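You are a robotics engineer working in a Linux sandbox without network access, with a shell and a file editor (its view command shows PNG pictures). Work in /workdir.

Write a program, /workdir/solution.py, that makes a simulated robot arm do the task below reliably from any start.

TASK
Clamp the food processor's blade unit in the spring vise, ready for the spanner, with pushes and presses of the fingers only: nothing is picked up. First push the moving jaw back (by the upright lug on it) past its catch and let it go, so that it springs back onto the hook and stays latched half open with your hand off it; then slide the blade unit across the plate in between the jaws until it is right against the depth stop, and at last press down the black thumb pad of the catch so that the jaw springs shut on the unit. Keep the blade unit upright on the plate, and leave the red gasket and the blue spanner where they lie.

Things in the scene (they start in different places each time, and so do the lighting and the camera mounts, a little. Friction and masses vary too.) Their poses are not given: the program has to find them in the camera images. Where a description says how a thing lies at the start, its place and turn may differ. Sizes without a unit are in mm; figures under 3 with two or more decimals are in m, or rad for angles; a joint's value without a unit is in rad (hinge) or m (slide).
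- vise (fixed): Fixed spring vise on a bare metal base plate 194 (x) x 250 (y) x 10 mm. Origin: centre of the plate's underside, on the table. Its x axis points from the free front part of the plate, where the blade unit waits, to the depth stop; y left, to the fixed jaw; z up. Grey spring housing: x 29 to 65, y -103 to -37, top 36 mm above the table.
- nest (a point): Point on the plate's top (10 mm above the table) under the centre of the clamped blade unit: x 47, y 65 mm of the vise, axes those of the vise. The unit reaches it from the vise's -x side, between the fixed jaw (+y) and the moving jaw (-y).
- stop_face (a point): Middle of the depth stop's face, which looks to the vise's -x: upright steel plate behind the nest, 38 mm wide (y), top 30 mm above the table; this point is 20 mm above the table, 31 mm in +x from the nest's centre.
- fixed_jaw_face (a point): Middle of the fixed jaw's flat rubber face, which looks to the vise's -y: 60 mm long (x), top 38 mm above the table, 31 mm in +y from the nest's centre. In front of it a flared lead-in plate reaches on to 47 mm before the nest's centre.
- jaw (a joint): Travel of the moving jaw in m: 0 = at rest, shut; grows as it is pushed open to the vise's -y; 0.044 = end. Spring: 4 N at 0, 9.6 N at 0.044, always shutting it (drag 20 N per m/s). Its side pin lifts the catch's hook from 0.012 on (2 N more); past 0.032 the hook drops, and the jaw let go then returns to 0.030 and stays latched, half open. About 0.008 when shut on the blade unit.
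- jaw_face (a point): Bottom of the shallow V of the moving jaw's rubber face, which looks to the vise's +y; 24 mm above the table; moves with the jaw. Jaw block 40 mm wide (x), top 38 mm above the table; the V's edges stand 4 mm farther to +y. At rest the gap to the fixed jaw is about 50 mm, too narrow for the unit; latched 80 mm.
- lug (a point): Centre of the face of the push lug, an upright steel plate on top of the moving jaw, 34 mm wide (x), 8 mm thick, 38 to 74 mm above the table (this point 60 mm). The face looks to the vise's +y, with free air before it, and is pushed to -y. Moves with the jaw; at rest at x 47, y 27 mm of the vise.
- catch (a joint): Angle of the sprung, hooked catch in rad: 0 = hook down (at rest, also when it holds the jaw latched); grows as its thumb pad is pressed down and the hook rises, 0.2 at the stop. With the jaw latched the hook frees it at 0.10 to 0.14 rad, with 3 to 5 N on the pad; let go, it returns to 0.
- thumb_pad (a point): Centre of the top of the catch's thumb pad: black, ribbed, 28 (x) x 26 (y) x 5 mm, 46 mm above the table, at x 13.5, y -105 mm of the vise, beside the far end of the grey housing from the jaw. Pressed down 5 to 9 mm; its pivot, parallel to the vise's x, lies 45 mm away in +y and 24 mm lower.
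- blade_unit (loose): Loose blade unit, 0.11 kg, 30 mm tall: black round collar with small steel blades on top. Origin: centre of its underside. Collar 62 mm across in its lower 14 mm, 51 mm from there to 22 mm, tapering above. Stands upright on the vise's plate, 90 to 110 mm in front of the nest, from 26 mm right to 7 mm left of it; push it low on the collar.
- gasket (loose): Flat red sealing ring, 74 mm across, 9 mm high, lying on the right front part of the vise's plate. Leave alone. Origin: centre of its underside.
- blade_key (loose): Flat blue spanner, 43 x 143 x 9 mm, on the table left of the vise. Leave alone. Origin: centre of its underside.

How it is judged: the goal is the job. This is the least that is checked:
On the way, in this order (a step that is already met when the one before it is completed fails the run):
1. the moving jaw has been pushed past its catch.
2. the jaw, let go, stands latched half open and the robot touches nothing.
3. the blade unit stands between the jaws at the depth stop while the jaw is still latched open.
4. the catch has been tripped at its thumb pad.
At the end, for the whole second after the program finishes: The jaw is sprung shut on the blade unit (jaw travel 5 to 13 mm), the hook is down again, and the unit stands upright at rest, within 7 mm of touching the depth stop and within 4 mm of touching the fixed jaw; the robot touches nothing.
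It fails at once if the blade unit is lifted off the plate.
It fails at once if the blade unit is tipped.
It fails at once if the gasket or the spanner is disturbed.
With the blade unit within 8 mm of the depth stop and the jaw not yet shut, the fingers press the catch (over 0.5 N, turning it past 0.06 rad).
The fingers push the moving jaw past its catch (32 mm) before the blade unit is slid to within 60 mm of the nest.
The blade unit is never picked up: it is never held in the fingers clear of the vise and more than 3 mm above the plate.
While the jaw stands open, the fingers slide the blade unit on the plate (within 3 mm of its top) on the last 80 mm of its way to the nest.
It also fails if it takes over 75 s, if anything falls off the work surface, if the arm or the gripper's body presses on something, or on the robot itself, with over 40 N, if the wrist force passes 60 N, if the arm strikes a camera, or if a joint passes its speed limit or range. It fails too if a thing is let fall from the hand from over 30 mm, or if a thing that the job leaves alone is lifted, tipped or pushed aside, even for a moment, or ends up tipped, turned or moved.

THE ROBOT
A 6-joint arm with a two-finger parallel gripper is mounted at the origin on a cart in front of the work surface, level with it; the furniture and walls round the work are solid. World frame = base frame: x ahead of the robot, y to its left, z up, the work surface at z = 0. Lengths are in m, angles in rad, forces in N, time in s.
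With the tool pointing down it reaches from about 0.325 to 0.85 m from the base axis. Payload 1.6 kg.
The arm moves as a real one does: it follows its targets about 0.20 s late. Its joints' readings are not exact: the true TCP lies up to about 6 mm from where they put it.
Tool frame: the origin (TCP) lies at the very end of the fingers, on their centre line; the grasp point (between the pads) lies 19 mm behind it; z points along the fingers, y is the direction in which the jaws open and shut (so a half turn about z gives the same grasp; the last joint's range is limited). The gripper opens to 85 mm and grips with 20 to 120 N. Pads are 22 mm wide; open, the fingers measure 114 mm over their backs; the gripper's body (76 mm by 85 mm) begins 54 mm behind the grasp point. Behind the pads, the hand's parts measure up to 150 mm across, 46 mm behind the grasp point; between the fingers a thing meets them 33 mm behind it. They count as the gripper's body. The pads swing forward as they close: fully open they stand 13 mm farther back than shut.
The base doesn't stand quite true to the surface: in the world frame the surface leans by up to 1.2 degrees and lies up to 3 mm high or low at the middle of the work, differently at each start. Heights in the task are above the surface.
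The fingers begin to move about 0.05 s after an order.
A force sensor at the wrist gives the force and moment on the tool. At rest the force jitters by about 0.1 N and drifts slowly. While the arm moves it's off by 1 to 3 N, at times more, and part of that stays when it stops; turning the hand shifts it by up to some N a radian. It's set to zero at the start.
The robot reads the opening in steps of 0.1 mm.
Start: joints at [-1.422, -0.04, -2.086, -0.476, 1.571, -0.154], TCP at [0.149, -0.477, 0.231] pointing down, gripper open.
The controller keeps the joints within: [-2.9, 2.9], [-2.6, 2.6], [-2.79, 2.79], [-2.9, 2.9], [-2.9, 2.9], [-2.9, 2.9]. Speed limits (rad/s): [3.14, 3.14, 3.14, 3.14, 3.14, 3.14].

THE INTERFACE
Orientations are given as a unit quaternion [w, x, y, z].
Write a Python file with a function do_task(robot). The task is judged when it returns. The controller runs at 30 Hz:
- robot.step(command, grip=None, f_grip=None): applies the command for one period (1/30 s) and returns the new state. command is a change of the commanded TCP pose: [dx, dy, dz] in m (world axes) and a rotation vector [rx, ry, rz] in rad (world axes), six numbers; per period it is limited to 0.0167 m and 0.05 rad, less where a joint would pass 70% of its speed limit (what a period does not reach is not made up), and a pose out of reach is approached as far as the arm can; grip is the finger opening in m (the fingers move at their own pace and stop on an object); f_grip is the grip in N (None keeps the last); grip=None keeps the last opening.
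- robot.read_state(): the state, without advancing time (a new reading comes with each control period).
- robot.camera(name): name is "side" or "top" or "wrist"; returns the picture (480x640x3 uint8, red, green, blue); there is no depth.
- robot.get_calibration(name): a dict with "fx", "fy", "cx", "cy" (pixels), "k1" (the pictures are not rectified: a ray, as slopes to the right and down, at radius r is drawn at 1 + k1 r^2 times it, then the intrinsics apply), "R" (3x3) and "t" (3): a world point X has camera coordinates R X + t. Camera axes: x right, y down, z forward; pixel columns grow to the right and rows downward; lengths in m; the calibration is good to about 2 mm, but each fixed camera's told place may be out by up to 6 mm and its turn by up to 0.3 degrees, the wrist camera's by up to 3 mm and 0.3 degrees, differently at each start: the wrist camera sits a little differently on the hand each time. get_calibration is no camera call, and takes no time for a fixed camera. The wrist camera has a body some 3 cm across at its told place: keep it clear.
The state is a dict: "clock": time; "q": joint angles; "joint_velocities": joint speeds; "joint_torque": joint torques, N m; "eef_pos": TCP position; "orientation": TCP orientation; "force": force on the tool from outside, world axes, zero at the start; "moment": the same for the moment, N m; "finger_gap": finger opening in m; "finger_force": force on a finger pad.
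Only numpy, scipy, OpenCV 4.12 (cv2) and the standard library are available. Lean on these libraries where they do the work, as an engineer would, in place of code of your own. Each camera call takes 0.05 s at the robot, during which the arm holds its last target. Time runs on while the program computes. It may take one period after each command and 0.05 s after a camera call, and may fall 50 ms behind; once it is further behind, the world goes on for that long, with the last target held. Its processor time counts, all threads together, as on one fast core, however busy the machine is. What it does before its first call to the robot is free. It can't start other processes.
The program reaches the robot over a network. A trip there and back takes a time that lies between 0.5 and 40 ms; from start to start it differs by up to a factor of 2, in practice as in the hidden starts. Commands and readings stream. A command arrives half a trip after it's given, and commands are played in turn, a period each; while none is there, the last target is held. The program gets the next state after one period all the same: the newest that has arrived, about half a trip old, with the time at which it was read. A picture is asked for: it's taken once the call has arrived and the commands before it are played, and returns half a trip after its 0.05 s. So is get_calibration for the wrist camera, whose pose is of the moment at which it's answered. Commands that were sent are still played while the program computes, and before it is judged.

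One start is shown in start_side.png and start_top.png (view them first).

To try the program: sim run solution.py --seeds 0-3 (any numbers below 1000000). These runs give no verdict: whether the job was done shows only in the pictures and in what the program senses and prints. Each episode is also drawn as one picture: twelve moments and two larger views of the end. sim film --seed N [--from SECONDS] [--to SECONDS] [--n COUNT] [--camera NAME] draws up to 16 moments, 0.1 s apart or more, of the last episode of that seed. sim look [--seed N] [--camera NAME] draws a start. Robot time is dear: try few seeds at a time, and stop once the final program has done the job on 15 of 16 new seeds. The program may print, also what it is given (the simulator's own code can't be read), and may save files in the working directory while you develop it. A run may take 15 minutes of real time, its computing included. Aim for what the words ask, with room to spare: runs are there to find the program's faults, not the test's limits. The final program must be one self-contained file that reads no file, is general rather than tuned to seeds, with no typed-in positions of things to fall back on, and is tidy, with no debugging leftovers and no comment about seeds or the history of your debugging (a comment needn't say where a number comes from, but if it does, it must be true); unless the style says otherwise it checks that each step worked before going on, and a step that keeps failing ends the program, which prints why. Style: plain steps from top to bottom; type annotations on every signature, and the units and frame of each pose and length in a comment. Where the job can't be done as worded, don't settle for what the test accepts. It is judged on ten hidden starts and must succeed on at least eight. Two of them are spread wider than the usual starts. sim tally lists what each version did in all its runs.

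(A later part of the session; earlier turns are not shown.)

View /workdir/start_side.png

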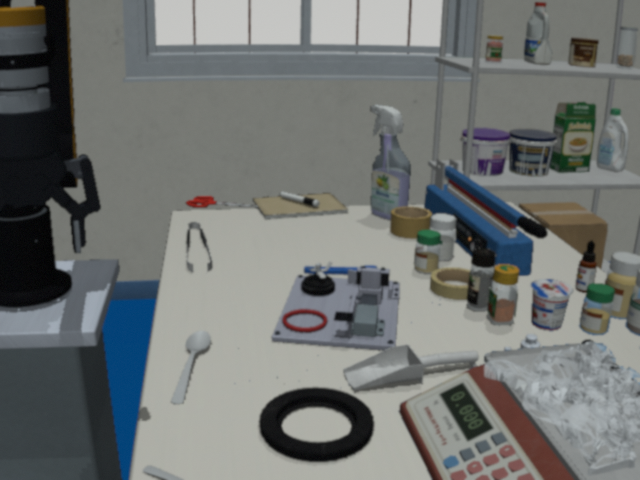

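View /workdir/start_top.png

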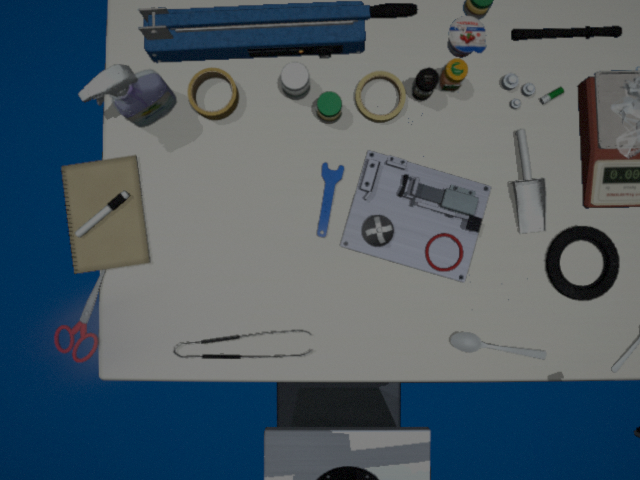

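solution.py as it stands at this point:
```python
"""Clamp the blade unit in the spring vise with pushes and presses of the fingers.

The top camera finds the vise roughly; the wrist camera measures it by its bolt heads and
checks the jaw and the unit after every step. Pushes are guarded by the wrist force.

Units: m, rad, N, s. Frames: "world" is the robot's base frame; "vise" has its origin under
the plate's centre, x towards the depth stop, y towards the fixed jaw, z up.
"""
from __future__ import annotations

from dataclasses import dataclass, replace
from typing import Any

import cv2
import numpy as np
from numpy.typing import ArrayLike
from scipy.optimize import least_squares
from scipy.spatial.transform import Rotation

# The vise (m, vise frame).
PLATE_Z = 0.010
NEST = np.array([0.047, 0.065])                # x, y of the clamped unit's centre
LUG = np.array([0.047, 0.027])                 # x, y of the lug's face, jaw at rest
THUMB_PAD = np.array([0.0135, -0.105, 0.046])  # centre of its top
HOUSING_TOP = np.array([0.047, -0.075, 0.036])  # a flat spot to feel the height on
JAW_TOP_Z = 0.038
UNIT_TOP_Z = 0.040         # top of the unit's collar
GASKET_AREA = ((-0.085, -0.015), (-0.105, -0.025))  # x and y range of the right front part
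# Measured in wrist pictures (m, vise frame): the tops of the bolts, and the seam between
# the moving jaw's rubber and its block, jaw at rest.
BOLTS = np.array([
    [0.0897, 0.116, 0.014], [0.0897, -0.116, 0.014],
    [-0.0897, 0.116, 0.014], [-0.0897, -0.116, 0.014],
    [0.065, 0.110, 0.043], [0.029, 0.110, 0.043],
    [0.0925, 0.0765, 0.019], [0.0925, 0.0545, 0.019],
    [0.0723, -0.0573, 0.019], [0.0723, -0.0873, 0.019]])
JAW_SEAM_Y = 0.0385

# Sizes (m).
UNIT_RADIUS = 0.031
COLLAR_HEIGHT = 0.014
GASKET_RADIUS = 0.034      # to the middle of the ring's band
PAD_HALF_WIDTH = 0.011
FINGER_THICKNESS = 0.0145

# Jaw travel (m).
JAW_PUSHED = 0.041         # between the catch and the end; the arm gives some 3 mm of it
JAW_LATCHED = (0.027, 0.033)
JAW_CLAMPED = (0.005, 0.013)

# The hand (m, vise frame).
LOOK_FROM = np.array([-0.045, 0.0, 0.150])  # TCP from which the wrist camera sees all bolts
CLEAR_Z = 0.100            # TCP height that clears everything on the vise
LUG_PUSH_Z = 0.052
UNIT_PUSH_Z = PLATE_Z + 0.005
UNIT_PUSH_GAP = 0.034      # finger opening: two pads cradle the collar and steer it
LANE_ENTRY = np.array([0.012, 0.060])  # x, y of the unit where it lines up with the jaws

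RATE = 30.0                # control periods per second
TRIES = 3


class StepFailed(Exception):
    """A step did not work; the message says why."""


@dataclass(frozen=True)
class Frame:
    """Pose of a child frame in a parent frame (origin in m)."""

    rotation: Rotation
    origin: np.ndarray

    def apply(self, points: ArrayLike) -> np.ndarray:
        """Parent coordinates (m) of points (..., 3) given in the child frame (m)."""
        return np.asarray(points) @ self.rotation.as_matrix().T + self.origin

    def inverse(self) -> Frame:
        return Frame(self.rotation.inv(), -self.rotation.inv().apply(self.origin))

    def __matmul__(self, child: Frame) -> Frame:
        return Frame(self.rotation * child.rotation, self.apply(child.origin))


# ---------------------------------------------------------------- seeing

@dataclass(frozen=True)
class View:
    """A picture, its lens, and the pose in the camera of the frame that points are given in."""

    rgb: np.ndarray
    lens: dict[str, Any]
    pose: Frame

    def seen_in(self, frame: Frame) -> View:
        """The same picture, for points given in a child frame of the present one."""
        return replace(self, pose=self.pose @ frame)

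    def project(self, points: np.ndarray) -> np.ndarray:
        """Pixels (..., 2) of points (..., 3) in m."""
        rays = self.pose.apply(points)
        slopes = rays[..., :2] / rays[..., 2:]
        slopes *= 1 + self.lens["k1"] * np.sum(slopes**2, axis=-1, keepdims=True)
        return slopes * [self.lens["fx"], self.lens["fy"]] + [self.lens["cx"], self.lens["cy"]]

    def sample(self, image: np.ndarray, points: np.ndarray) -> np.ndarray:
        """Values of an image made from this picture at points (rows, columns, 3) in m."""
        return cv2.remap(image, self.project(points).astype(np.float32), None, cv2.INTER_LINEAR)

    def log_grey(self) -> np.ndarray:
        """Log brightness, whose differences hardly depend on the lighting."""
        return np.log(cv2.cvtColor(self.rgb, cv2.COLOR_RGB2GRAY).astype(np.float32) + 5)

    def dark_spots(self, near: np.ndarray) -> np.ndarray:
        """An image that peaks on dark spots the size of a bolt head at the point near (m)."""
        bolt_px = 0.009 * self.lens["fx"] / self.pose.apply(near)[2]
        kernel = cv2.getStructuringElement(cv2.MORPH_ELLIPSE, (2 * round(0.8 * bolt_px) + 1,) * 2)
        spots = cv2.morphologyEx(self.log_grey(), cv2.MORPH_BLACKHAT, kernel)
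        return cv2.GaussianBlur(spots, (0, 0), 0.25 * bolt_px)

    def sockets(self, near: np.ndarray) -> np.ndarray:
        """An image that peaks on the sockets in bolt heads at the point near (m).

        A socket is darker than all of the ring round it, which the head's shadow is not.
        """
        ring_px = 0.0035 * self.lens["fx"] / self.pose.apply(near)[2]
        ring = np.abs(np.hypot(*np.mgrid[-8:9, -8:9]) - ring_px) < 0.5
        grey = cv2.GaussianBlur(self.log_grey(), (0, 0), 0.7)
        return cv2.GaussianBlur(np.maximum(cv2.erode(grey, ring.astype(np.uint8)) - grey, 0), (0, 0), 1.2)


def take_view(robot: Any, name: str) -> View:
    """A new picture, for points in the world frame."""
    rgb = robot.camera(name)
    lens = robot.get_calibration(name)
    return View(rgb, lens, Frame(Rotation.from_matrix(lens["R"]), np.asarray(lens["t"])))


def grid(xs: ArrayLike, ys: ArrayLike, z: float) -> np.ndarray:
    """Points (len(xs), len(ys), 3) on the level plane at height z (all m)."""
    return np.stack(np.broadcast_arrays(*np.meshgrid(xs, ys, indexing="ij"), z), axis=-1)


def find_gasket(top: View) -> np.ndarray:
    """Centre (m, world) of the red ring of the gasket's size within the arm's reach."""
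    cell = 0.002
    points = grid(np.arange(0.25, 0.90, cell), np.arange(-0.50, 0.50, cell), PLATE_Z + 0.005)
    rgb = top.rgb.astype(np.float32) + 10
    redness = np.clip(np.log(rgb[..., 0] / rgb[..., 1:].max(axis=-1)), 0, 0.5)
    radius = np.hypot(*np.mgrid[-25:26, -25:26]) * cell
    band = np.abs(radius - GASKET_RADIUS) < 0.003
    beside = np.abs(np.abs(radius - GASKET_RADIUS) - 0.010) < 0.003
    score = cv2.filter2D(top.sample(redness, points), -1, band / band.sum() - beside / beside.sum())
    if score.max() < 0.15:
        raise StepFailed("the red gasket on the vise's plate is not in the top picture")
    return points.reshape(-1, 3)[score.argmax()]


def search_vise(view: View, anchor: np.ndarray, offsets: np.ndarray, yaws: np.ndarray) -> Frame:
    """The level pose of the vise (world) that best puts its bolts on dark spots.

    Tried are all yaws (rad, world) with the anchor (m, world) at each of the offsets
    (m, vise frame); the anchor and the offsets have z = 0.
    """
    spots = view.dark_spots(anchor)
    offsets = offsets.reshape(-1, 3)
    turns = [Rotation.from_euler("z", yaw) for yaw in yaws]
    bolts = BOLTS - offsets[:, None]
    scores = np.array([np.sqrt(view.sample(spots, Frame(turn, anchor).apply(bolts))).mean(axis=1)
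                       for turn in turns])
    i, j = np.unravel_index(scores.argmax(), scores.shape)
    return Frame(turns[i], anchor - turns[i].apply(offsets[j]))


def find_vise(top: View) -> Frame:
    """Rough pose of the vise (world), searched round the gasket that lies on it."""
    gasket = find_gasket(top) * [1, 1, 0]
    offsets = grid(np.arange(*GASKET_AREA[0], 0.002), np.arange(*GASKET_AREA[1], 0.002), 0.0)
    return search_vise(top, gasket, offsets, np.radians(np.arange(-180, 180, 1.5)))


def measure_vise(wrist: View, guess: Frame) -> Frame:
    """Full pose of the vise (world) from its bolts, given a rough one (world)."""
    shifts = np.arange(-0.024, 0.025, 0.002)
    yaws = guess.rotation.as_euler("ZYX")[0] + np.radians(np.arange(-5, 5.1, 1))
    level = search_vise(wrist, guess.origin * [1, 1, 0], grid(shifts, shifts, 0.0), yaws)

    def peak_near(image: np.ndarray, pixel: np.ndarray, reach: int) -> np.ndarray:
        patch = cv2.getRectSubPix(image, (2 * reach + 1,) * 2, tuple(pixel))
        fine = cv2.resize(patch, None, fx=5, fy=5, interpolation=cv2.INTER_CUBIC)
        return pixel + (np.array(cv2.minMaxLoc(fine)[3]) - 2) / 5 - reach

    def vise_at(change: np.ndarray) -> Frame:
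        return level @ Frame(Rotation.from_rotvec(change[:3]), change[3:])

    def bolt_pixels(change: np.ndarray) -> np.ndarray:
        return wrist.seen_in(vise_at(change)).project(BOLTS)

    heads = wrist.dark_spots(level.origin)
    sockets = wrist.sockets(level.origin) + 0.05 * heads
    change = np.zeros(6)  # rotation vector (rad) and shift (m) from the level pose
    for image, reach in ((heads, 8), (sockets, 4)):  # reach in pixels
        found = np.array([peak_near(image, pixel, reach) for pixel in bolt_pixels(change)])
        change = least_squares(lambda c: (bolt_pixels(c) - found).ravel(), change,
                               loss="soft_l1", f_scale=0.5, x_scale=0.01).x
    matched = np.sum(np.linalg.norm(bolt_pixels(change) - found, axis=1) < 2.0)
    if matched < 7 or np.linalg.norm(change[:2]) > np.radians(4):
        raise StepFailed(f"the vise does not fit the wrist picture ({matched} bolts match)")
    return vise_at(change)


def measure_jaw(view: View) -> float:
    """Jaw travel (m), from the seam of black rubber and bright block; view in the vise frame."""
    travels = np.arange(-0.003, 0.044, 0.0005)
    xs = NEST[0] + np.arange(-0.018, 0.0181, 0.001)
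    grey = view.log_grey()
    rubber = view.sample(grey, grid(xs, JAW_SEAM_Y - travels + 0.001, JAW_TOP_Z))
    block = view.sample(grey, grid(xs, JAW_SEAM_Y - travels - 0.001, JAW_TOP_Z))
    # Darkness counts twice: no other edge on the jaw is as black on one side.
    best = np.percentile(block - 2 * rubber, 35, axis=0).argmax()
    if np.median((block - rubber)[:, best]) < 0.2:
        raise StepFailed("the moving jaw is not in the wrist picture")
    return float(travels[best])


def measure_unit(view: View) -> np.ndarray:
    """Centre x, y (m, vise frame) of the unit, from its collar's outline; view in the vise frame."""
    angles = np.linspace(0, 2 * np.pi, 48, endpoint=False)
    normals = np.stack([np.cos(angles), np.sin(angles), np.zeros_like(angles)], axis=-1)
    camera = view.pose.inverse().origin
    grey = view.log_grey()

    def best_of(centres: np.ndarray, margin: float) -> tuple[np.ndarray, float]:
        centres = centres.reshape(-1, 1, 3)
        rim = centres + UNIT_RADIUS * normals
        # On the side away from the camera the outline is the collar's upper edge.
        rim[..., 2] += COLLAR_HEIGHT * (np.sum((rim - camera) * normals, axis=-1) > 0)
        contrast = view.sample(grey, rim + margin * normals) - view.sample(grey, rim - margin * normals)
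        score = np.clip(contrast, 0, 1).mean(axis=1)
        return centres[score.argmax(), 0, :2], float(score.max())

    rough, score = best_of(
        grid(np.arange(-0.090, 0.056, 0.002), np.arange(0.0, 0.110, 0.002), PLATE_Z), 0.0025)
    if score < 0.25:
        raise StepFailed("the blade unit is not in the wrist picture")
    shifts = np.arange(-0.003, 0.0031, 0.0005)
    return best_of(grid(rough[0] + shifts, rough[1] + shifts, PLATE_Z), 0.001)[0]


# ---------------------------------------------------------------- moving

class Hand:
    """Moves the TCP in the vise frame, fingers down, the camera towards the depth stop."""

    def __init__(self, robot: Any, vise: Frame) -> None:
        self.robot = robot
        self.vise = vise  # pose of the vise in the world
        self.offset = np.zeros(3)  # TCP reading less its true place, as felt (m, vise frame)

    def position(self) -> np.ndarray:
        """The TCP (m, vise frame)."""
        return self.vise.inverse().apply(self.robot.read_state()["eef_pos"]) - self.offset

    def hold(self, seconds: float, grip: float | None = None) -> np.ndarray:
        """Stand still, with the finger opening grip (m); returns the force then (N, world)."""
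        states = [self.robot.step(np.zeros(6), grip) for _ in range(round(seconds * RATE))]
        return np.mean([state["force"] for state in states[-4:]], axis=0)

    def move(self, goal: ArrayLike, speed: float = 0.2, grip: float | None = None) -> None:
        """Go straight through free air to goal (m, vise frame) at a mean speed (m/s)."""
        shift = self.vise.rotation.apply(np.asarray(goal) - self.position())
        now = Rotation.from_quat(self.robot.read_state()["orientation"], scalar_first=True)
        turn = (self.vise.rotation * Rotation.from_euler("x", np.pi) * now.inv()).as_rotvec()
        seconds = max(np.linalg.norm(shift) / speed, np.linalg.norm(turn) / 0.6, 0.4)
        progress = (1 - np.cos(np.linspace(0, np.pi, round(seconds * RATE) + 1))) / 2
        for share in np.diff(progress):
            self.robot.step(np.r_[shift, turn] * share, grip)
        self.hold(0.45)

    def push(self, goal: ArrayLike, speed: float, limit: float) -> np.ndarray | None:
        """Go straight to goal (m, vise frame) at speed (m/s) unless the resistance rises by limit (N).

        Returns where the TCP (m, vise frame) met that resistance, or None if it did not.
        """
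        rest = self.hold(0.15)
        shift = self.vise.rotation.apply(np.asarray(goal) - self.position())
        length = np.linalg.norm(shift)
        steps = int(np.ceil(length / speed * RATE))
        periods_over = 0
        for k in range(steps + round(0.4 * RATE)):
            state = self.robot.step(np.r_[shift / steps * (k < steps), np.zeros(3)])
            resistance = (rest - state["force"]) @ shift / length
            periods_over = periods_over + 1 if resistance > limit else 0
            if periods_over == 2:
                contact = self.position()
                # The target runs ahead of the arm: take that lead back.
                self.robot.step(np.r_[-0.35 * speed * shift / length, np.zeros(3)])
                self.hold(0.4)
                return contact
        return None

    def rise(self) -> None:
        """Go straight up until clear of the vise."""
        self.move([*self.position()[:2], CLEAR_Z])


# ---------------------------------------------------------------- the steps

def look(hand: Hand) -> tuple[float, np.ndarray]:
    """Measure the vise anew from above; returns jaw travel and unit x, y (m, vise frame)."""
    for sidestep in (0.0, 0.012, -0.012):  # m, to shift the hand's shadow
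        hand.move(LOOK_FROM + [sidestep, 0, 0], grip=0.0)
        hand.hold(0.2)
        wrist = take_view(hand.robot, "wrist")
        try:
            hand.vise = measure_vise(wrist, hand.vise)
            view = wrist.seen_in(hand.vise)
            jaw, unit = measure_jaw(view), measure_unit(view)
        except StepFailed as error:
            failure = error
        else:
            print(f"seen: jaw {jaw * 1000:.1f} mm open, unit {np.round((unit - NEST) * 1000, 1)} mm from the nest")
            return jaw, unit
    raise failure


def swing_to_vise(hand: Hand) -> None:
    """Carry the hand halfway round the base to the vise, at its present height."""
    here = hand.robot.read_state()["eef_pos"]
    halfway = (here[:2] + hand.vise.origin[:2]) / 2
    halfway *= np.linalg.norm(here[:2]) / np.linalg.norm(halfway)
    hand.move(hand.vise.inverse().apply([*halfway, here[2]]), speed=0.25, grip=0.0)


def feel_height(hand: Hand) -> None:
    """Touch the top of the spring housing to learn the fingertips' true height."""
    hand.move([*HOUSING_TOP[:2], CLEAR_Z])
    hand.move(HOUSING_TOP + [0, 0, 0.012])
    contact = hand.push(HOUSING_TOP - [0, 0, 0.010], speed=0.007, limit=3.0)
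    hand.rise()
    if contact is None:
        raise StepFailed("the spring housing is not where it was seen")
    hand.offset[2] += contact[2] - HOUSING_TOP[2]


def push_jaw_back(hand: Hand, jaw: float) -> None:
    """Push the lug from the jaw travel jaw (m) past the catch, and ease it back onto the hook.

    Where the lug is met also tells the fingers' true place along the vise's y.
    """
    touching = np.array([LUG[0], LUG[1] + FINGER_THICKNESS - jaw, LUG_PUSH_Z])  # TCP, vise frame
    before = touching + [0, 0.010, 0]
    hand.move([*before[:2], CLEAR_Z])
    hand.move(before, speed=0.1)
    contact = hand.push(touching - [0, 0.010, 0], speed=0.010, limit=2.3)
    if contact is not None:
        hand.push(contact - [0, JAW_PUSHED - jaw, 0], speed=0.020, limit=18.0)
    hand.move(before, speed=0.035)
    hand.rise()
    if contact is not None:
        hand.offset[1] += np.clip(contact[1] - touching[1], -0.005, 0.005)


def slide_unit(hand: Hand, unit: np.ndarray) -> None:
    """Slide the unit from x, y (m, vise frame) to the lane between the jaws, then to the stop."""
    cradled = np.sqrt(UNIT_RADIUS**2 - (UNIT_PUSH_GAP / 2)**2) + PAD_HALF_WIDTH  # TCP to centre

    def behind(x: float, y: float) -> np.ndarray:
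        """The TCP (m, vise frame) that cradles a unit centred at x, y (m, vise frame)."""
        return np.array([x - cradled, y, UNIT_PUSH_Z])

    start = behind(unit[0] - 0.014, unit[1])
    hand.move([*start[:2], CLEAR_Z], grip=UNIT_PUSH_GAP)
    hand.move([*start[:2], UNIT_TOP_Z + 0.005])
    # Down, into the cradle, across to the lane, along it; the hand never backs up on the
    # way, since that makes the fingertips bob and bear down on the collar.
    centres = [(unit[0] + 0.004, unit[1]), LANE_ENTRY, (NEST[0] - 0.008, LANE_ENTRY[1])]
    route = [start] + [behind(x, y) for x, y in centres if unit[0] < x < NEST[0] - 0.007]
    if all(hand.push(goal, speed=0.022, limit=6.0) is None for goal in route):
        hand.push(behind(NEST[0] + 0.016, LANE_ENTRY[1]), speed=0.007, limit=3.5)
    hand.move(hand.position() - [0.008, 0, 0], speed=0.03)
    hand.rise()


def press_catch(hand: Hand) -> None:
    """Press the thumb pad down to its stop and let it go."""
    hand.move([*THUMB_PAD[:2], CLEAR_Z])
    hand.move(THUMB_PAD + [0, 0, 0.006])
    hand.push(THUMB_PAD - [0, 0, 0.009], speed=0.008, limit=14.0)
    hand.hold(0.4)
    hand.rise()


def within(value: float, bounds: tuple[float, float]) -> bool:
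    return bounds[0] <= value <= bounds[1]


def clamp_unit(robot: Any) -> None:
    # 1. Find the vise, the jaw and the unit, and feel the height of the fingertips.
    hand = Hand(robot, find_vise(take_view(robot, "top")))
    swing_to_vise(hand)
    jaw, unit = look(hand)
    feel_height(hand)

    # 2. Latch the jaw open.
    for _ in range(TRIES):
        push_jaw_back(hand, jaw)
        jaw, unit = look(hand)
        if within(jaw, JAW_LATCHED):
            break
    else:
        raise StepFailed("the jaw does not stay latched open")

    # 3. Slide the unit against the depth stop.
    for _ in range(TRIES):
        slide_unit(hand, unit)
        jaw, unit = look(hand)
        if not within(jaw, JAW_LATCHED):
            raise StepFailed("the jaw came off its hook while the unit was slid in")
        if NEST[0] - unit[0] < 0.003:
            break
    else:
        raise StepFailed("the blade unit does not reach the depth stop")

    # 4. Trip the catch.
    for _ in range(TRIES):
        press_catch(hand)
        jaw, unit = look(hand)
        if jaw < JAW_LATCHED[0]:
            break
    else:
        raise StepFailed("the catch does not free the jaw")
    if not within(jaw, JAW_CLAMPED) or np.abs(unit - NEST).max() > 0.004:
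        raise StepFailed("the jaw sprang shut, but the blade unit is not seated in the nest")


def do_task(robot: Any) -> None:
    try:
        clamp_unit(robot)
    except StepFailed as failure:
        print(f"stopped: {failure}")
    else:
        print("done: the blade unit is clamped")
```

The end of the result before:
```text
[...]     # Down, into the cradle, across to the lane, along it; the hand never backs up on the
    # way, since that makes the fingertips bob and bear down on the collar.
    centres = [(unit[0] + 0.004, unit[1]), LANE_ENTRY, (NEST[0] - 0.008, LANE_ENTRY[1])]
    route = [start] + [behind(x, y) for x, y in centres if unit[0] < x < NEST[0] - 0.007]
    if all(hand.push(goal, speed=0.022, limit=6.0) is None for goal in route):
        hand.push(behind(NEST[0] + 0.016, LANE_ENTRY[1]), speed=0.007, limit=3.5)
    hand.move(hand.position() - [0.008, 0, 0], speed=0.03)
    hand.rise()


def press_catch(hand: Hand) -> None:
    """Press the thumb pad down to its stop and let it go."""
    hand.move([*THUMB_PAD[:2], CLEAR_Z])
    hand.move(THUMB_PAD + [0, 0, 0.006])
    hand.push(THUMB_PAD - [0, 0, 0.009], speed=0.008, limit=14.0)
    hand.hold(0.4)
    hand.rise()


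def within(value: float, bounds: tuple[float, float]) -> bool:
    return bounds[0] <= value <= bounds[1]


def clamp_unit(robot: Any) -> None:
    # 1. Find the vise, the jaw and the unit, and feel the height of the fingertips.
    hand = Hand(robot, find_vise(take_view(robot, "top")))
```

```bash
cd /workdir; python3 - <<'E'
s=open('solution.py').read()
def rep(a,b):
    global s
    assert a in s,a
    s=s.replace(a,b)
rep("unit[0] - 0.014","unit[0] - 0.011")
rep('''    def vise_at(change: np.ndarray) -> Frame:
        return level @ Frame(Rotation.from_rotvec(change[:3]), change[3:])

    def bolt_pixels(change: np.ndarray) -> np.ndarray:
        return wrist.seen_in(vise_at(change)).project(BOLTS)
''','''    def vise_at(change: np.ndarray) -> Frame:
        """The level pose (world), changed by a rotation vector (rad) and a shift (m) in itself."""
        return level @ Frame(Rotation.from_rotvec(change[:3]), change[3:])

    def bolt_pixels(change: np.ndarray) -> np.ndarray:
        return wrist.seen_in(vise_at(change)).project(BOLTS)

    def misfit(change: np.ndarray, found: np.ndarray) -> np.ndarray:
        return (bolt_pixels(change) - found).ravel()
''')
rep("np.zeros(6)  # rotation vector (rad) and shift (m) from the level pose","np.zeros(6)")
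rep('''least_squares(lambda c: (bolt_pixels(c) - found).ravel(), change,
                               loss="soft_l1", f_scale=0.5, x_scale=0.01).x''','''least_squares(misfit, change, args=(found,),
                               loss="soft_l1", f_scale=0.5, x_scale=0.01).x''')
rep('''        return cv2.GaussianBlur(np.maximum(cv2.erode(grey, ring.astype(np.uint8)) - grey, 0), (0, 0), 1.2)''','''        depth = np.maximum(cv2.erode(grey, ring.astype(np.uint8)) - grey, 0)
        return cv2.GaussianBlur(depth, (0, 0), 1.2)''')
rep('''        contrast = view.sample(grey, rim + margin * normals) - view.sample(grey, rim - margin * normals)
        score = np.clip(contrast, 0, 1).mean(axis=1)''','''        outside = view.sample(grey, rim + margin * normals)
        inside = view.sample(grey, rim - margin * normals)
        score = np.clip(outside - inside, 0, 1).mean(axis=1)''')
rep('''        centres = centres.reshape(-1, 1, 3)''','''        """The centre (m, vise frame) whose rim, margin (m) in and out, has the most contrast."""
        centres = centres.reshape(-1, 1, 3)''')
rep('''            print(f"seen: jaw {jaw * 1000:.1f} mm open, unit {np.round((unit - NEST) * 1000, 1)} mm from the nest")''','''            x, y = (unit - NEST) * 1000
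            print(f"jaw {jaw * 1000:.1f} mm open, unit at x {x:.1f}, y {y:.1f} mm from the nest")''')
rep('''"""Go straight to goal (m, vise frame) at speed (m/s) unless the resistance rises by limit (N).''','''"""Go straight to goal (m, vise frame) at speed (m/s), or until resisted by limit (N) more.''')
rep('''"""Centre x, y (m, vise frame) of the unit, from its collar's outline; view in the vise frame."""''','''"""Centre x, y (m, vise frame) of the unit, from its outline; view in the vise frame."""''')
rep("    cell = 0.002\n","    cell = 0.002  # m\n")
rep('''    shifts = np.arange(-0.024, 0.025, 0.002)\n''','''    shifts = np.arange(-0.024, 0.025, 0.002)  # m, vise frame\n''')
rep('''    before = touching + [0, 0.010, 0]''','''    before = touching + [0, 0.010, 0]''')
rep("LUG_PUSH_Z])  # TCP, vise frame","LUG_PUSH_Z])  # TCP (m, vise)")
rep("PAD_HALF_WIDTH  # TCP to centre","PAD_HALF_WIDTH  # m, TCP to unit")
rep('''    hand.move([*HOUSING_TOP[:2]''','''    hand.move([*HOUSING_TOP[:2]''')
rep("# ---------------------------------------------------------------- the steps\n","# ---------------------------------------------------------------- the steps\n# All places and distances below are in m in the vise frame, unless marked as world.\n")
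rep('''    here = hand.robot.read_state()["eef_pos"]
    halfway = (here[:2] + hand.vise.origin[:2]) / 2''','''    here = hand.robot.read_state()["eef_pos"]  # m, world
    halfway = (here[:2] + hand.vise.origin[:2]) / 2  # m, world''')
rep('''def clamp_unit(robot: Any) -> None:
''','''def clamp_unit(robot: Any) -> None:
    """The whole job; raises StepFailed if a step keeps failing."""
''')
open('solution.py','w').write(s)
E
awk 'length>100{print FILENAME": "FNR}' solution.py
cat solution.py - > fault.py <<'E'

_push=Hand.push
_seen=set()
def _short(self,goal,speed,limit):
    goal=np.array(goal)
    if limit==18.0 and 'lug' not in _seen: _seen.add('lug'); goal[1]+=0.018
    if limit==3.5 and 'unit' not in _seen: _seen.add('unit'); goal[0]-=0.021
    if limit==14.0 and 'pad' not in _seen: _seen.add('pad'); goal[2]+=0.010
    return _push(self,goal,speed,limit)
Hand.push=_short
E
sim run fault.py --seeds 3
```

View /workdir/pics/part_4_29.png

```text
seed 3: ran (69.64 s, 0.52 s of it while the program computed)
  peaks (forces smoothed over 0.04 s; joint_speed as a share of its limit): {'wrist_N': 16.31, 'joint_speed': 0.22}
  printed:
    jaw 0.0 mm open, unit at x -108.0, y -10.0 mm from the nest
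    jaw 0.5 mm open, unit at x -108.5, y -10.5 mm from the nest
    jaw 30.5 mm open, unit at x -108.5, y -11.0 mm from the nest
    jaw 30.0 mm open, unit at x -6.5, y -4.5 mm from the nest
    jaw 30.5 mm open, unit at x 2.0, y -4.5 mm from the nest
    jaw 30.0 mm open, unit at x 2.5, y -4.5 mm from the nest
    jaw 7.5 mm open, unit at x 1.5, y 0.5 mm from the nest
    done: the blade unit is clamped
seed 3 drawn, picture: /workdir/pics/film_11_3.png
1 run
```

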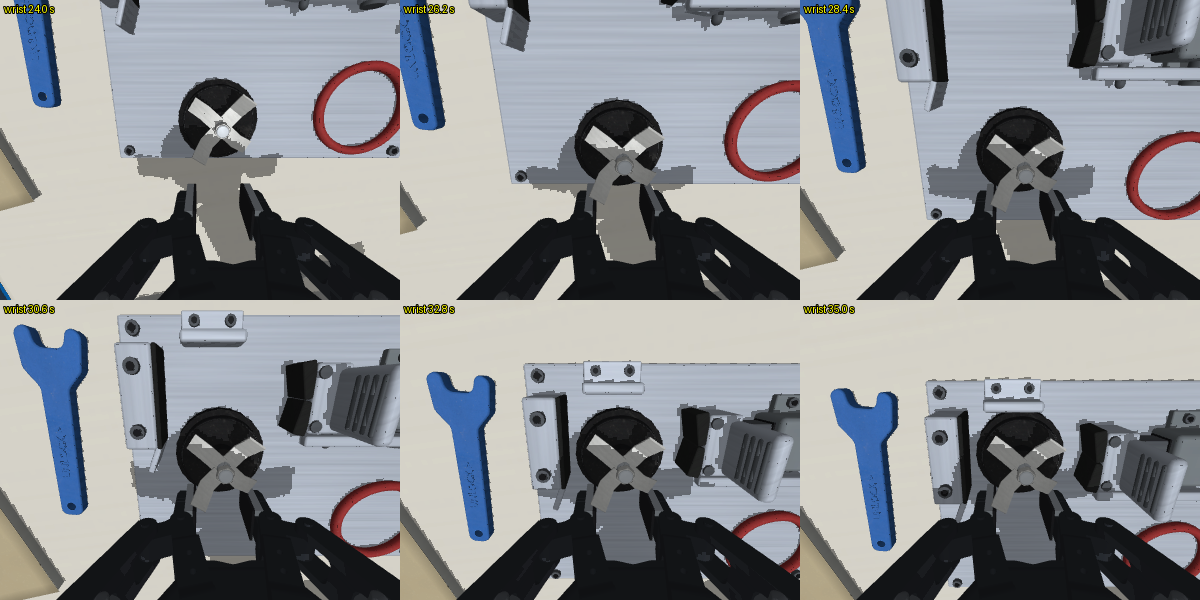

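```bash
cd /workdir; sim run solution.py --seeds 1000-1007
```

```text
seed 1000: ran (45.2 s, 0.55 s of it while the program computed)
  peaks (forces smoothed over 0.04 s; joint_speed as a share of its limit): {'wrist_N': 25.24, 'joint_speed': 0.3}
  printed:
    jaw 1.0 mm open, unit at x -100.0, y -19.5 mm from the nest
    jaw 30.5 mm open, unit at x -100.0, y -19.5 mm from the nest
    jaw 30.5 mm open, unit at x 1.0, y -7.0 mm from the nest
    jaw 8.0 mm open, unit at x 0.0, y 1.5 mm from the nest
    done: the blade unit is clamped
seed 1001: ran (45.32 s, 0.49 s of it while the program computed)
  peaks (forces smoothed over 0.04 s; joint_speed as a share of its limit): {'wrist_N': 13.58, 'joint_speed': 0.25}
  printed:
    jaw 0.5 mm open, unit at x -109.0, y -18.5 mm from the nest
    jaw 30.5 mm open, unit at x -109.0, y -18.0 mm from the nest
    jaw 30.5 mm open, unit at x 1.0, y -6.0 mm from the nest
    jaw 7.5 mm open, unit at x 0.5, y 2.0 mm from the nest
    done: the blade unit is clamped
seed 1002: ran (44.24 s, 0.61 s of it while the program computed)
  peaks (forces smoothed over 0.04 s; joint_speed as a share of its limit): {'wrist_N': 12.25, 'joint_speed': 0.22}
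  printed:
    jaw 0.5 mm open, unit at x -81.0, y -13.0 mm from the nest
    jaw 30.5 mm open, unit at x -81.0, y -13.0 mm from the nest
    jaw 30.5 mm open, unit at x 0.5, y -4.5 mm from the nest
    jaw 8.0 mm open, unit at x 0.5, y 1.0 mm from the nest
    done: the blade unit is clamped
seed 1003: ran (45.05 s, 0.44 s of it while the program computed)
  peaks (forces smoothed over 0.04 s; joint_speed as a share of its limit): {'wrist_N': 13.09, 'joint_speed': 0.25}
  printed:
    jaw 0.5 mm open, unit at x -95.0, y -2.0 mm from the nest
    jaw 30.5 mm open, unit at x -95.0, y -2.5 mm from the nest
    jaw 30.5 mm open, unit at x 0.5, y -5.0 mm from the nest
    jaw 8.0 mm open, unit at x -0.5, y -1.0 mm from the nest
    done: the blade unit is clamped
seed 1004: ran (45.57 s, 0.46 s of it while the program computed)
  peaks (forces smoothed over 0.04 s; joint_speed as a share of its limit): {'wrist_N': 13.94, 'joint_speed': 0.27}
  printed:
    jaw 0.5 mm open, unit at x -101.0, y -31.0 mm from the nest
    jaw 30.5 mm open, unit at x -101.0, y -31.0 mm from the nest
    jaw 30.5 mm open, unit at x 1.0, y -6.0 mm from the nest
    jaw 7.5 mm open, unit at x 0.0, y 1.5 mm from the nest
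    done: the blade unit is clamped
seed 1005: ran (44.03 s, 0.46 s of it while the program computed)
  peaks (forces smoothed over 0.04 s; joint_speed as a share of its limit): {'wrist_N': 11.37, 'joint_speed': 0.22}
  printed:
    jaw 0.5 mm open, unit at x -81.0, y -9.5 mm from the nest
    jaw 30.5 mm open, unit at x -81.0, y -9.5 mm from the nest
    jaw 30.5 mm open, unit at x 0.5, y -5.0 mm from the nest
    jaw 8.0 mm open, unit at x 0.5, y 2.0 mm from the nest
    done: the blade unit is clamped
seed 1006: ran (43.85 s, 0.51 s of it while the program computed)
  peaks (forces smoothed over 0.04 s; joint_speed as a share of its limit): {'wrist_N': 21.6, 'joint_speed': 0.28}
  printed:
    jaw 0.5 mm open, unit at x -94.5, y -14.5 mm from the nest
    jaw 30.5 mm open, unit at x -94.5, y -14.5 mm from the nest
    jaw 30.5 mm open, unit at x 1.0, y -6.0 mm from the nest
    jaw 7.5 mm open, unit at x 0.0, y 2.0 mm from the nest
    done: the blade unit is clamped
seed 1007: ran (44.46 s, 0.43 s of it while the program computed)
  peaks (forces smoothed over 0.04 s; joint_speed as a share of its limit): {'wrist_N': 23.55, 'joint_speed': 0.28}
  printed:
    jaw 0.5 mm open, unit at x -91.0, y -34.5 mm from the nest
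    jaw 30.5 mm open, unit at x -91.0, y -34.5 mm from the nest
    jaw 30.5 mm open, unit at x 1.5, y -5.0 mm from the nest
    jaw 8.0 mm open, unit at x 1.5, y 1.0 mm from the nest
    done: the blade unit is clamped
seed 1000 drawn, picture: /workdir/pics/film_19_1000.png
seed 1001 drawn, picture: /workdir/pics/film_19_1001.png
seed 1002 drawn, picture: /workdir/pics/film_19_1002.png
seed 1003 drawn, picture: /workdir/pics/film_19_1003.png
seed 1004 drawn, picture: /workdir/pics/film_19_1004.png
seed 1005 drawn, picture: /workdir/pics/film_19_1005.png
seed 1006 drawn, picture: /workdir/pics/film_19_1006.png
seed 1007 drawn, picture: /workdir/pics/film_19_1007.png
8 run
```

```bash
cd /workdir; cat > ends.py <<'E'
import sys,glob,cv2,numpy as np
o=[]
for s in sys.argv[1:]:
    im=cv2.imread(sorted(glob.glob(f'pics/film_*_{s}.png'))[-1]);o.append(np.hstack([im[675:1005,60:540],cv2.resize(im[675:1125,600:1200],(440,330))]))
cv2.imwrite('m.png',np.vstack([np.hstack(o[i:i+2]) for i in range(0,len(o),2)]))
E
python3 ends.py $(seq 1000 1007); sim film --seed 1007 --from 22 --to 33 --n 6 --camera wrist
```

View /workdir/m.png

View /workdir/pics/part_5_1007.png

```text
picture: /workdir/pics/part_5_1007.png
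```

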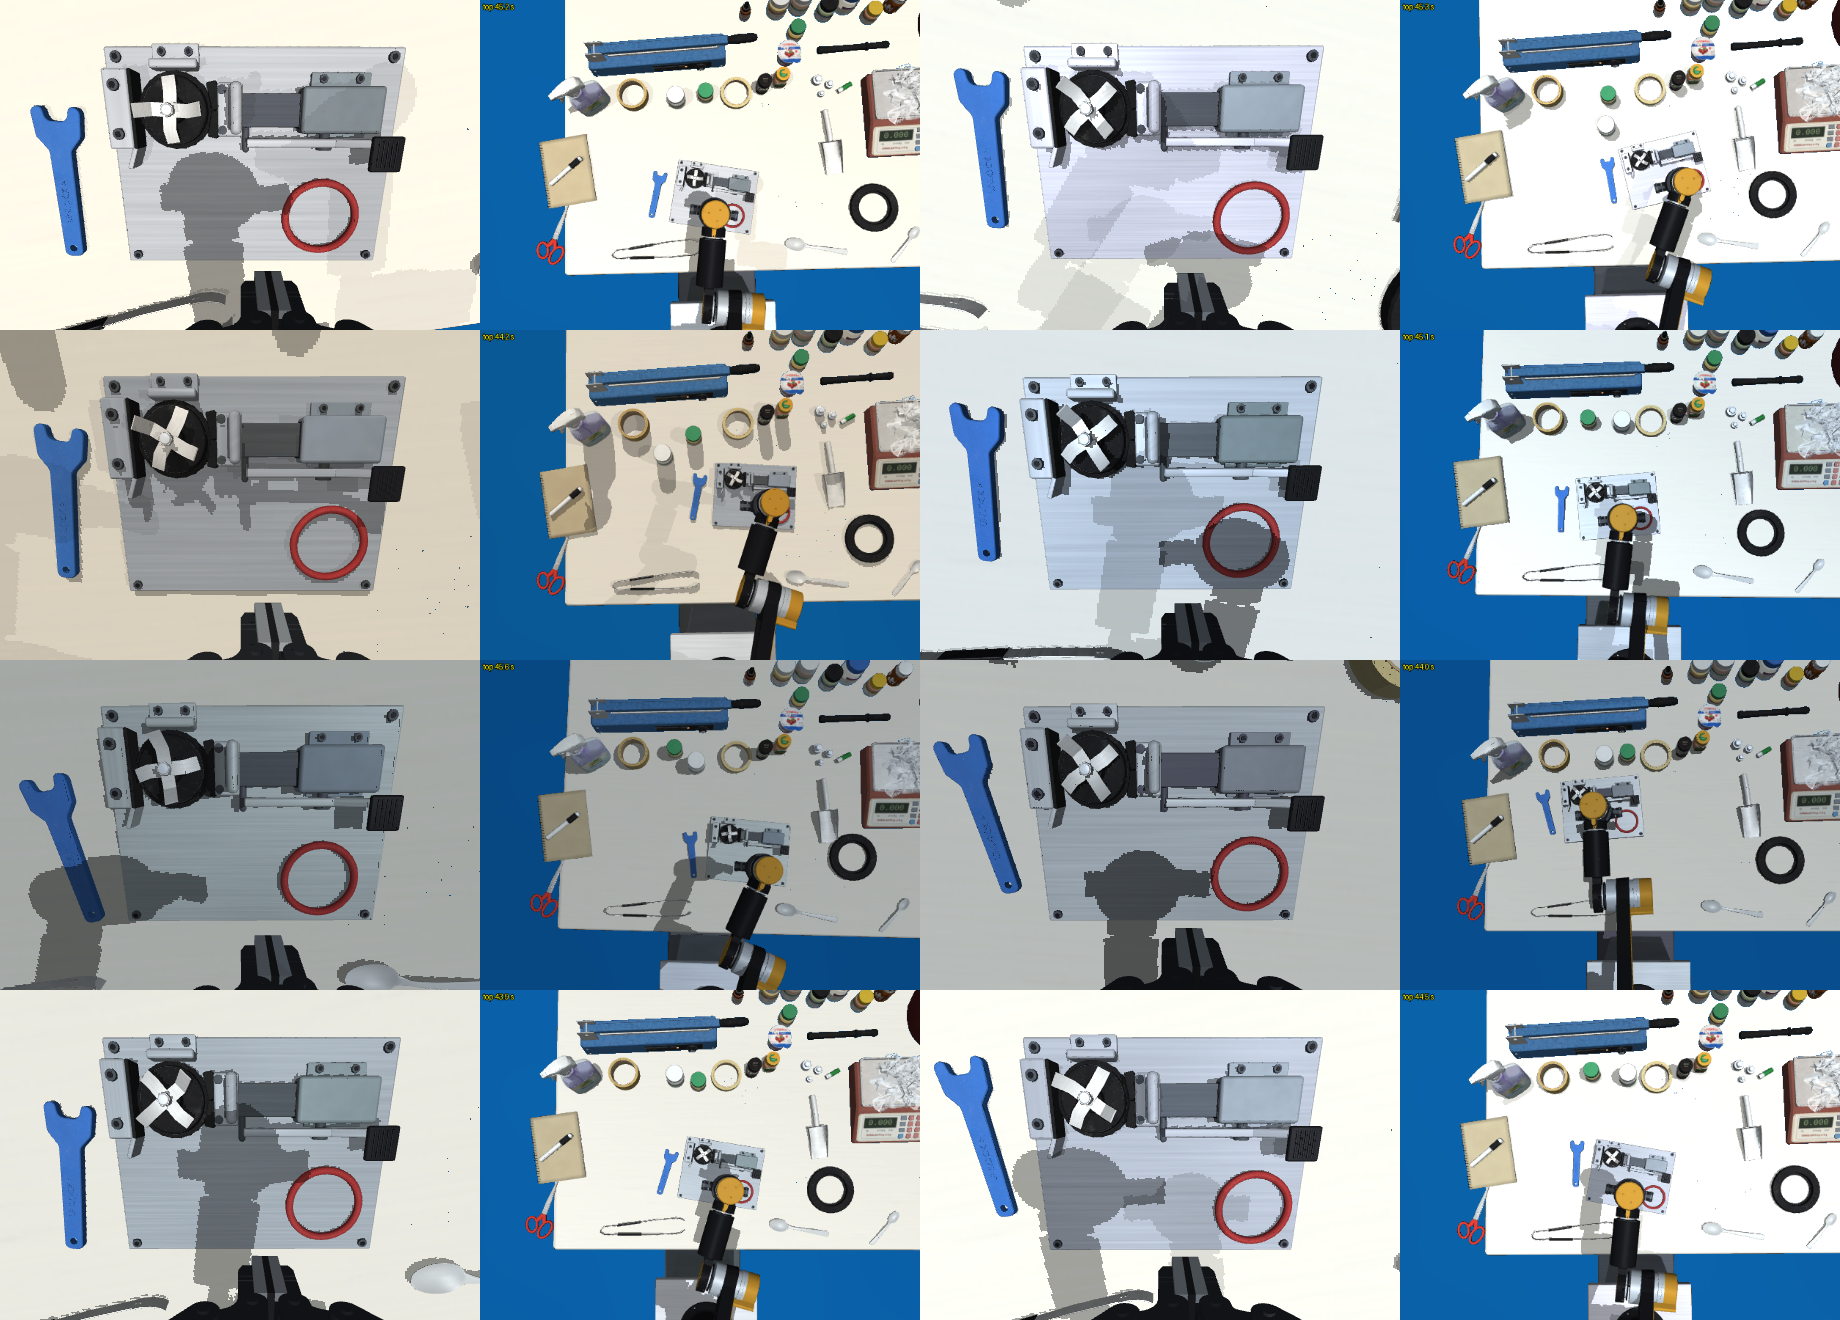

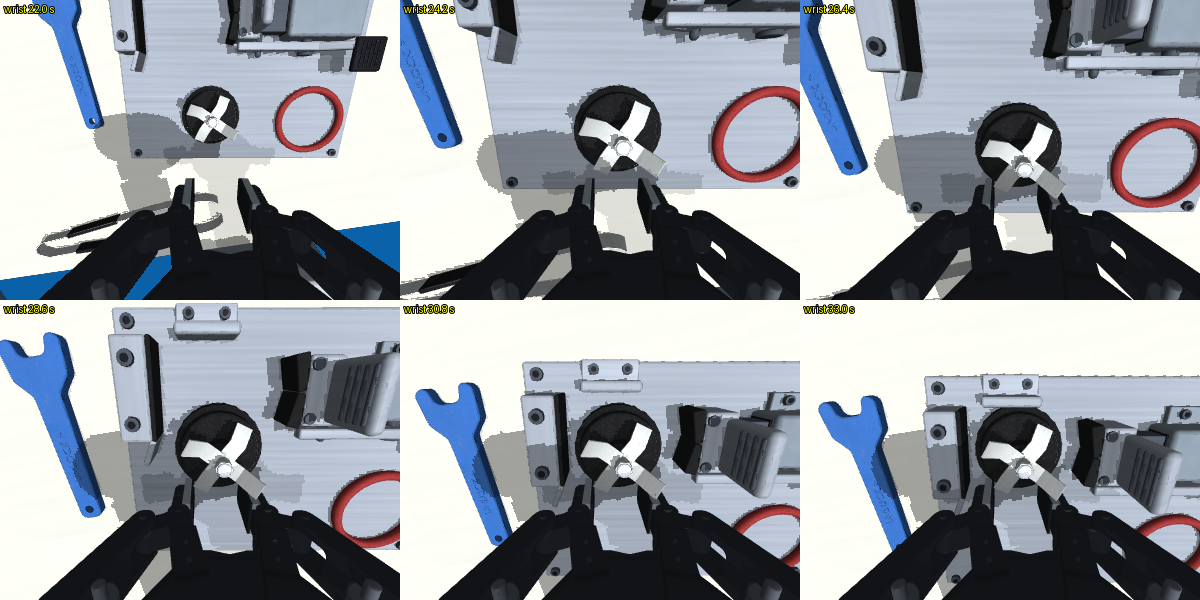

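```bash
cd /workdir; sim run solution.py --seeds 52000-52007 | grep -v drawn; python3 ends.py $(seq 52000 52007); sim tally
```

View /workdir/m.png

```text
seed 52000: ran (44.58 s, 0.65 s of it while the program computed)
  peaks (forces smoothed over 0.04 s; joint_speed as a share of its limit): {'wrist_N': 12.95, 'joint_speed': 0.29}
  printed:
    jaw 0.5 mm open, unit at x -98.5, y -19.5 mm from the nest
    jaw 30.5 mm open, unit at x -98.5, y -19.5 mm from the nest
    jaw 30.5 mm open, unit at x 1.0, y -5.0 mm from the nest
    jaw 7.5 mm open, unit at x 0.5, y 2.0 mm from the nest
    done: the blade unit is clamped
seed 52001: ran (45.74 s, 0.48 s of it while the program computed)
  peaks (forces smoothed over 0.04 s; joint_speed as a share of its limit): {'wrist_N': 13.08, 'joint_speed': 0.24}
  printed:
    jaw 0.5 mm open, unit at x -96.5, y 3.5 mm from the nest
    jaw 30.5 mm open, unit at x -96.5, y 3.5 mm from the nest
    jaw 30.5 mm open, unit at x 0.5, y -5.0 mm from the nest
    jaw 7.5 mm open, unit at x 0.5, y 1.5 mm from the nest
    done: the blade unit is clamped
seed 52002: ran (44.54 s, 0.5 s of it while the program computed)
  peaks (forces smoothed over 0.04 s; joint_speed as a share of its limit): {'wrist_N': 15.29, 'joint_speed': 0.23}
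  printed:
    jaw 0.5 mm open, unit at x -91.5, y -12.5 mm from the nest
    jaw 30.5 mm open, unit at x -91.5, y -12.5 mm from the nest
    jaw 30.0 mm open, unit at x 0.5, y -4.5 mm from the nest
    jaw 7.5 mm open, unit at x 0.5, y 1.5 mm from the nest
    done: the blade unit is clamped
seed 52003: ran (45.18 s, 0.59 s of it while the program computed)
  peaks (forces smoothed over 0.04 s; joint_speed as a share of its limit): {'wrist_N': 14.07, 'joint_speed': 0.24}
  printed:
    jaw 1.0 mm open, unit at x -103.5, y 0.0 mm from the nest
    jaw 30.5 mm open, unit at x -103.5, y -0.5 mm from the nest
    jaw 31.0 mm open, unit at x 0.5, y -3.0 mm from the nest
    jaw 8.0 mm open, unit at x 0.0, y 1.5 mm from the nest
    done: the blade unit is clamped
seed 52004: ran (45.88 s, 0.53 s of it while the program computed)
  peaks (forces smoothed over 0.04 s; joint_speed as a share of its limit): {'wrist_N': 12.35, 'joint_speed': 0.23}
  printed:
    jaw 0.5 mm open, unit at x -99.0, y -23.5 mm from the nest
    jaw 30.5 mm open, unit at x -99.5, y -23.5 mm from the nest
    jaw 30.5 mm open, unit at x 0.5, y -5.5 mm from the nest
    jaw 7.5 mm open, unit at x 0.5, y 2.0 mm from the nest
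    done: the blade unit is clamped
seed 52005: ran (44.76 s, 0.59 s of it while the program computed)
  peaks (forces smoothed over 0.04 s; joint_speed as a share of its limit): {'wrist_N': 18.57, 'joint_speed': 0.25}
  printed:
    jaw 0.5 mm open, unit at x -90.0, y -31.5 mm from the nest
    jaw 30.5 mm open, unit at x -90.0, y -31.5 mm from the nest
    jaw 30.0 mm open, unit at x 0.5, y -4.5 mm from the nest
    jaw 8.0 mm open, unit at x 1.0, y 0.0 mm from the nest
    done: the blade unit is clamped
seed 52006: ran (44.04 s, 0.5 s of it while the program computed)
  peaks (forces smoothed over 0.04 s; joint_speed as a share of its limit): {'wrist_N': 16.17, 'joint_speed': 0.23}
  printed:
    jaw 0.5 mm open, unit at x -91.5, y -34.5 mm from the nest
    jaw 30.5 mm open, unit at x -91.5, y -34.5 mm from the nest
    jaw 30.5 mm open, unit at x 0.5, y -4.5 mm from the nest
    jaw 8.0 mm open, unit at x 0.5, y 1.0 mm from the nest
    done: the blade unit is clamped
seed 52007: ran (46.09 s, 0.55 s of it while the program computed)
  peaks (forces smoothed over 0.04 s; joint_speed as a share of its limit): {'wrist_N': 13.38, 'joint_speed': 0.22}
  printed:
    jaw 1.0 mm open, unit at x -100.5, y 10.0 mm from the nest
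    jaw 30.0 mm open, unit at x -100.5, y 10.0 mm from the nest
    jaw 31.0 mm open, unit at x 1.0, y -4.0 mm from the nest
    jaw 8.0 mm open, unit at x 1.0, y 1.5 mm from the nest
    done: the blade unit is clamped
8 run
version 1, p0.py: 1 runs, on seeds 0; peak wrist force 0 N, highest fall 0 mm, largest shift of a thing to be left alone 0 mm
version 2, p1.py: 1 runs, on seeds 0; peak wrist force 2 N, highest fall 0 mm, largest shift of a thing to be left alone 0 mm
version 3, dev.py: 1 runs, on seeds 0; peak wrist force 25 N, highest fall 0 mm, largest shift of a thing to be left alone 0 mm
version 4, dev.py: 3 runs, on seeds 0-2; peak wrist force 25 N, highest fall 0 mm, largest shift of a thing to be left alone 0 mm
version 5, dev.py: 4 runs, on seeds 12,19,29,33; peak wrist force 21 N, highest fall 0 mm, largest shift of a thing to be left alone 0 mm
version 6, fault.py: 1 runs, on seeds 3; peak wrist force 16 N, highest fall 0 mm, largest shift of a thing to be left alone 0 mm
version 7, solution.py as it stands: 16 runs, on seeds 1000-1007,52000-52007; peak wrist force 25 N, highest fall 0 mm, largest shift of a thing to be left alone 0 mm
```

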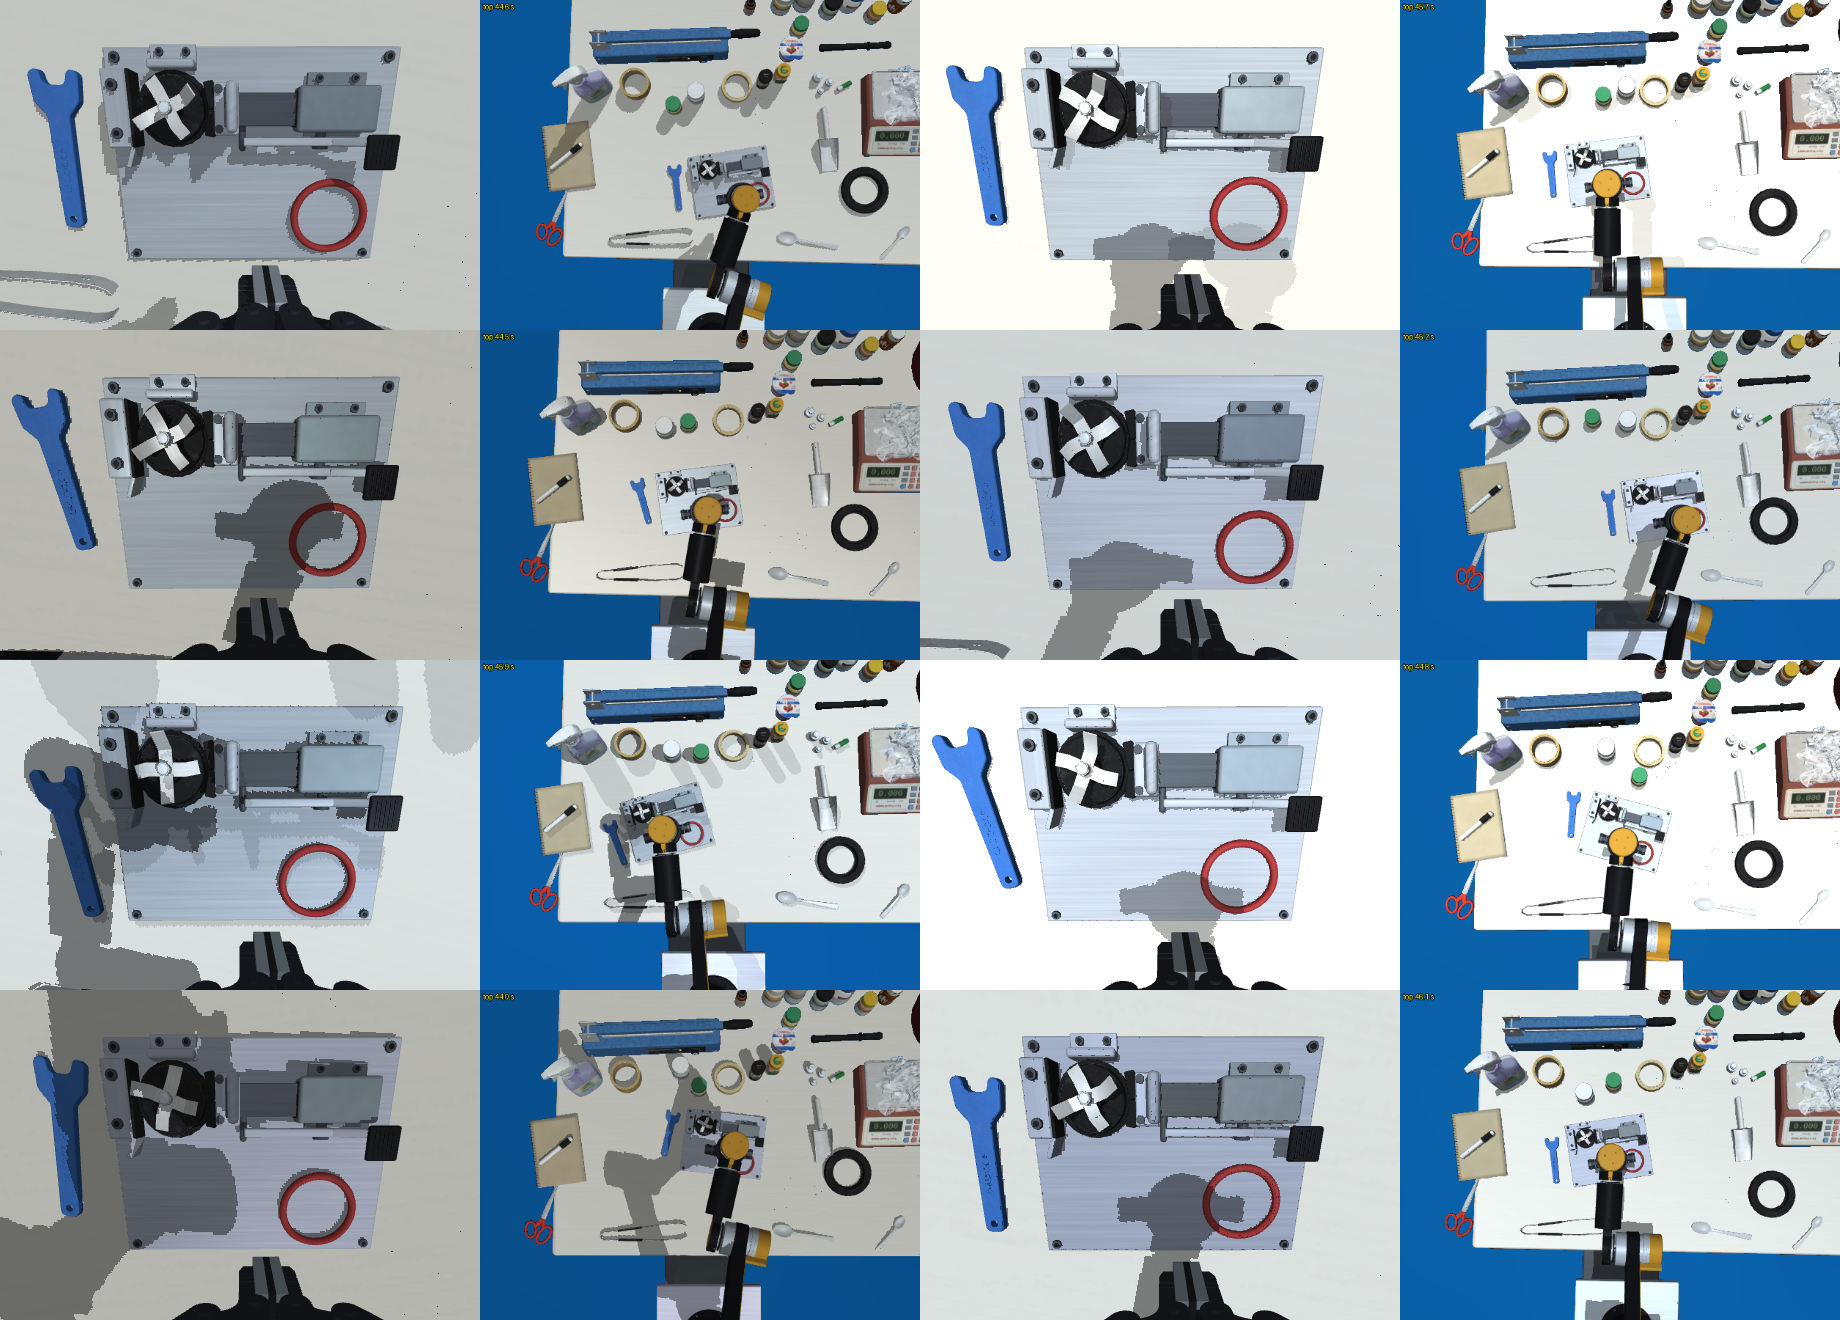

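```bash
cd /workdir; rm -rf d __pycache__ p0.py p1.py t[1-5].py tri.py tri2.py an.py an2.py ends.py tail.py dev.py fault.py m.png z.png; ls; grep -nE "open\(|pickle|seed|lambda" solution.py; sim tally | tail -1
```

```text
pics
solution.py
start_side.png
start_top.png
version 7, solution.py as it stands: 16 runs, on seeds 1000-1007,52000-52007; peak wrist force 25 N, highest fall 0 mm, largest shift of a thing to be left alone 0 mm
```

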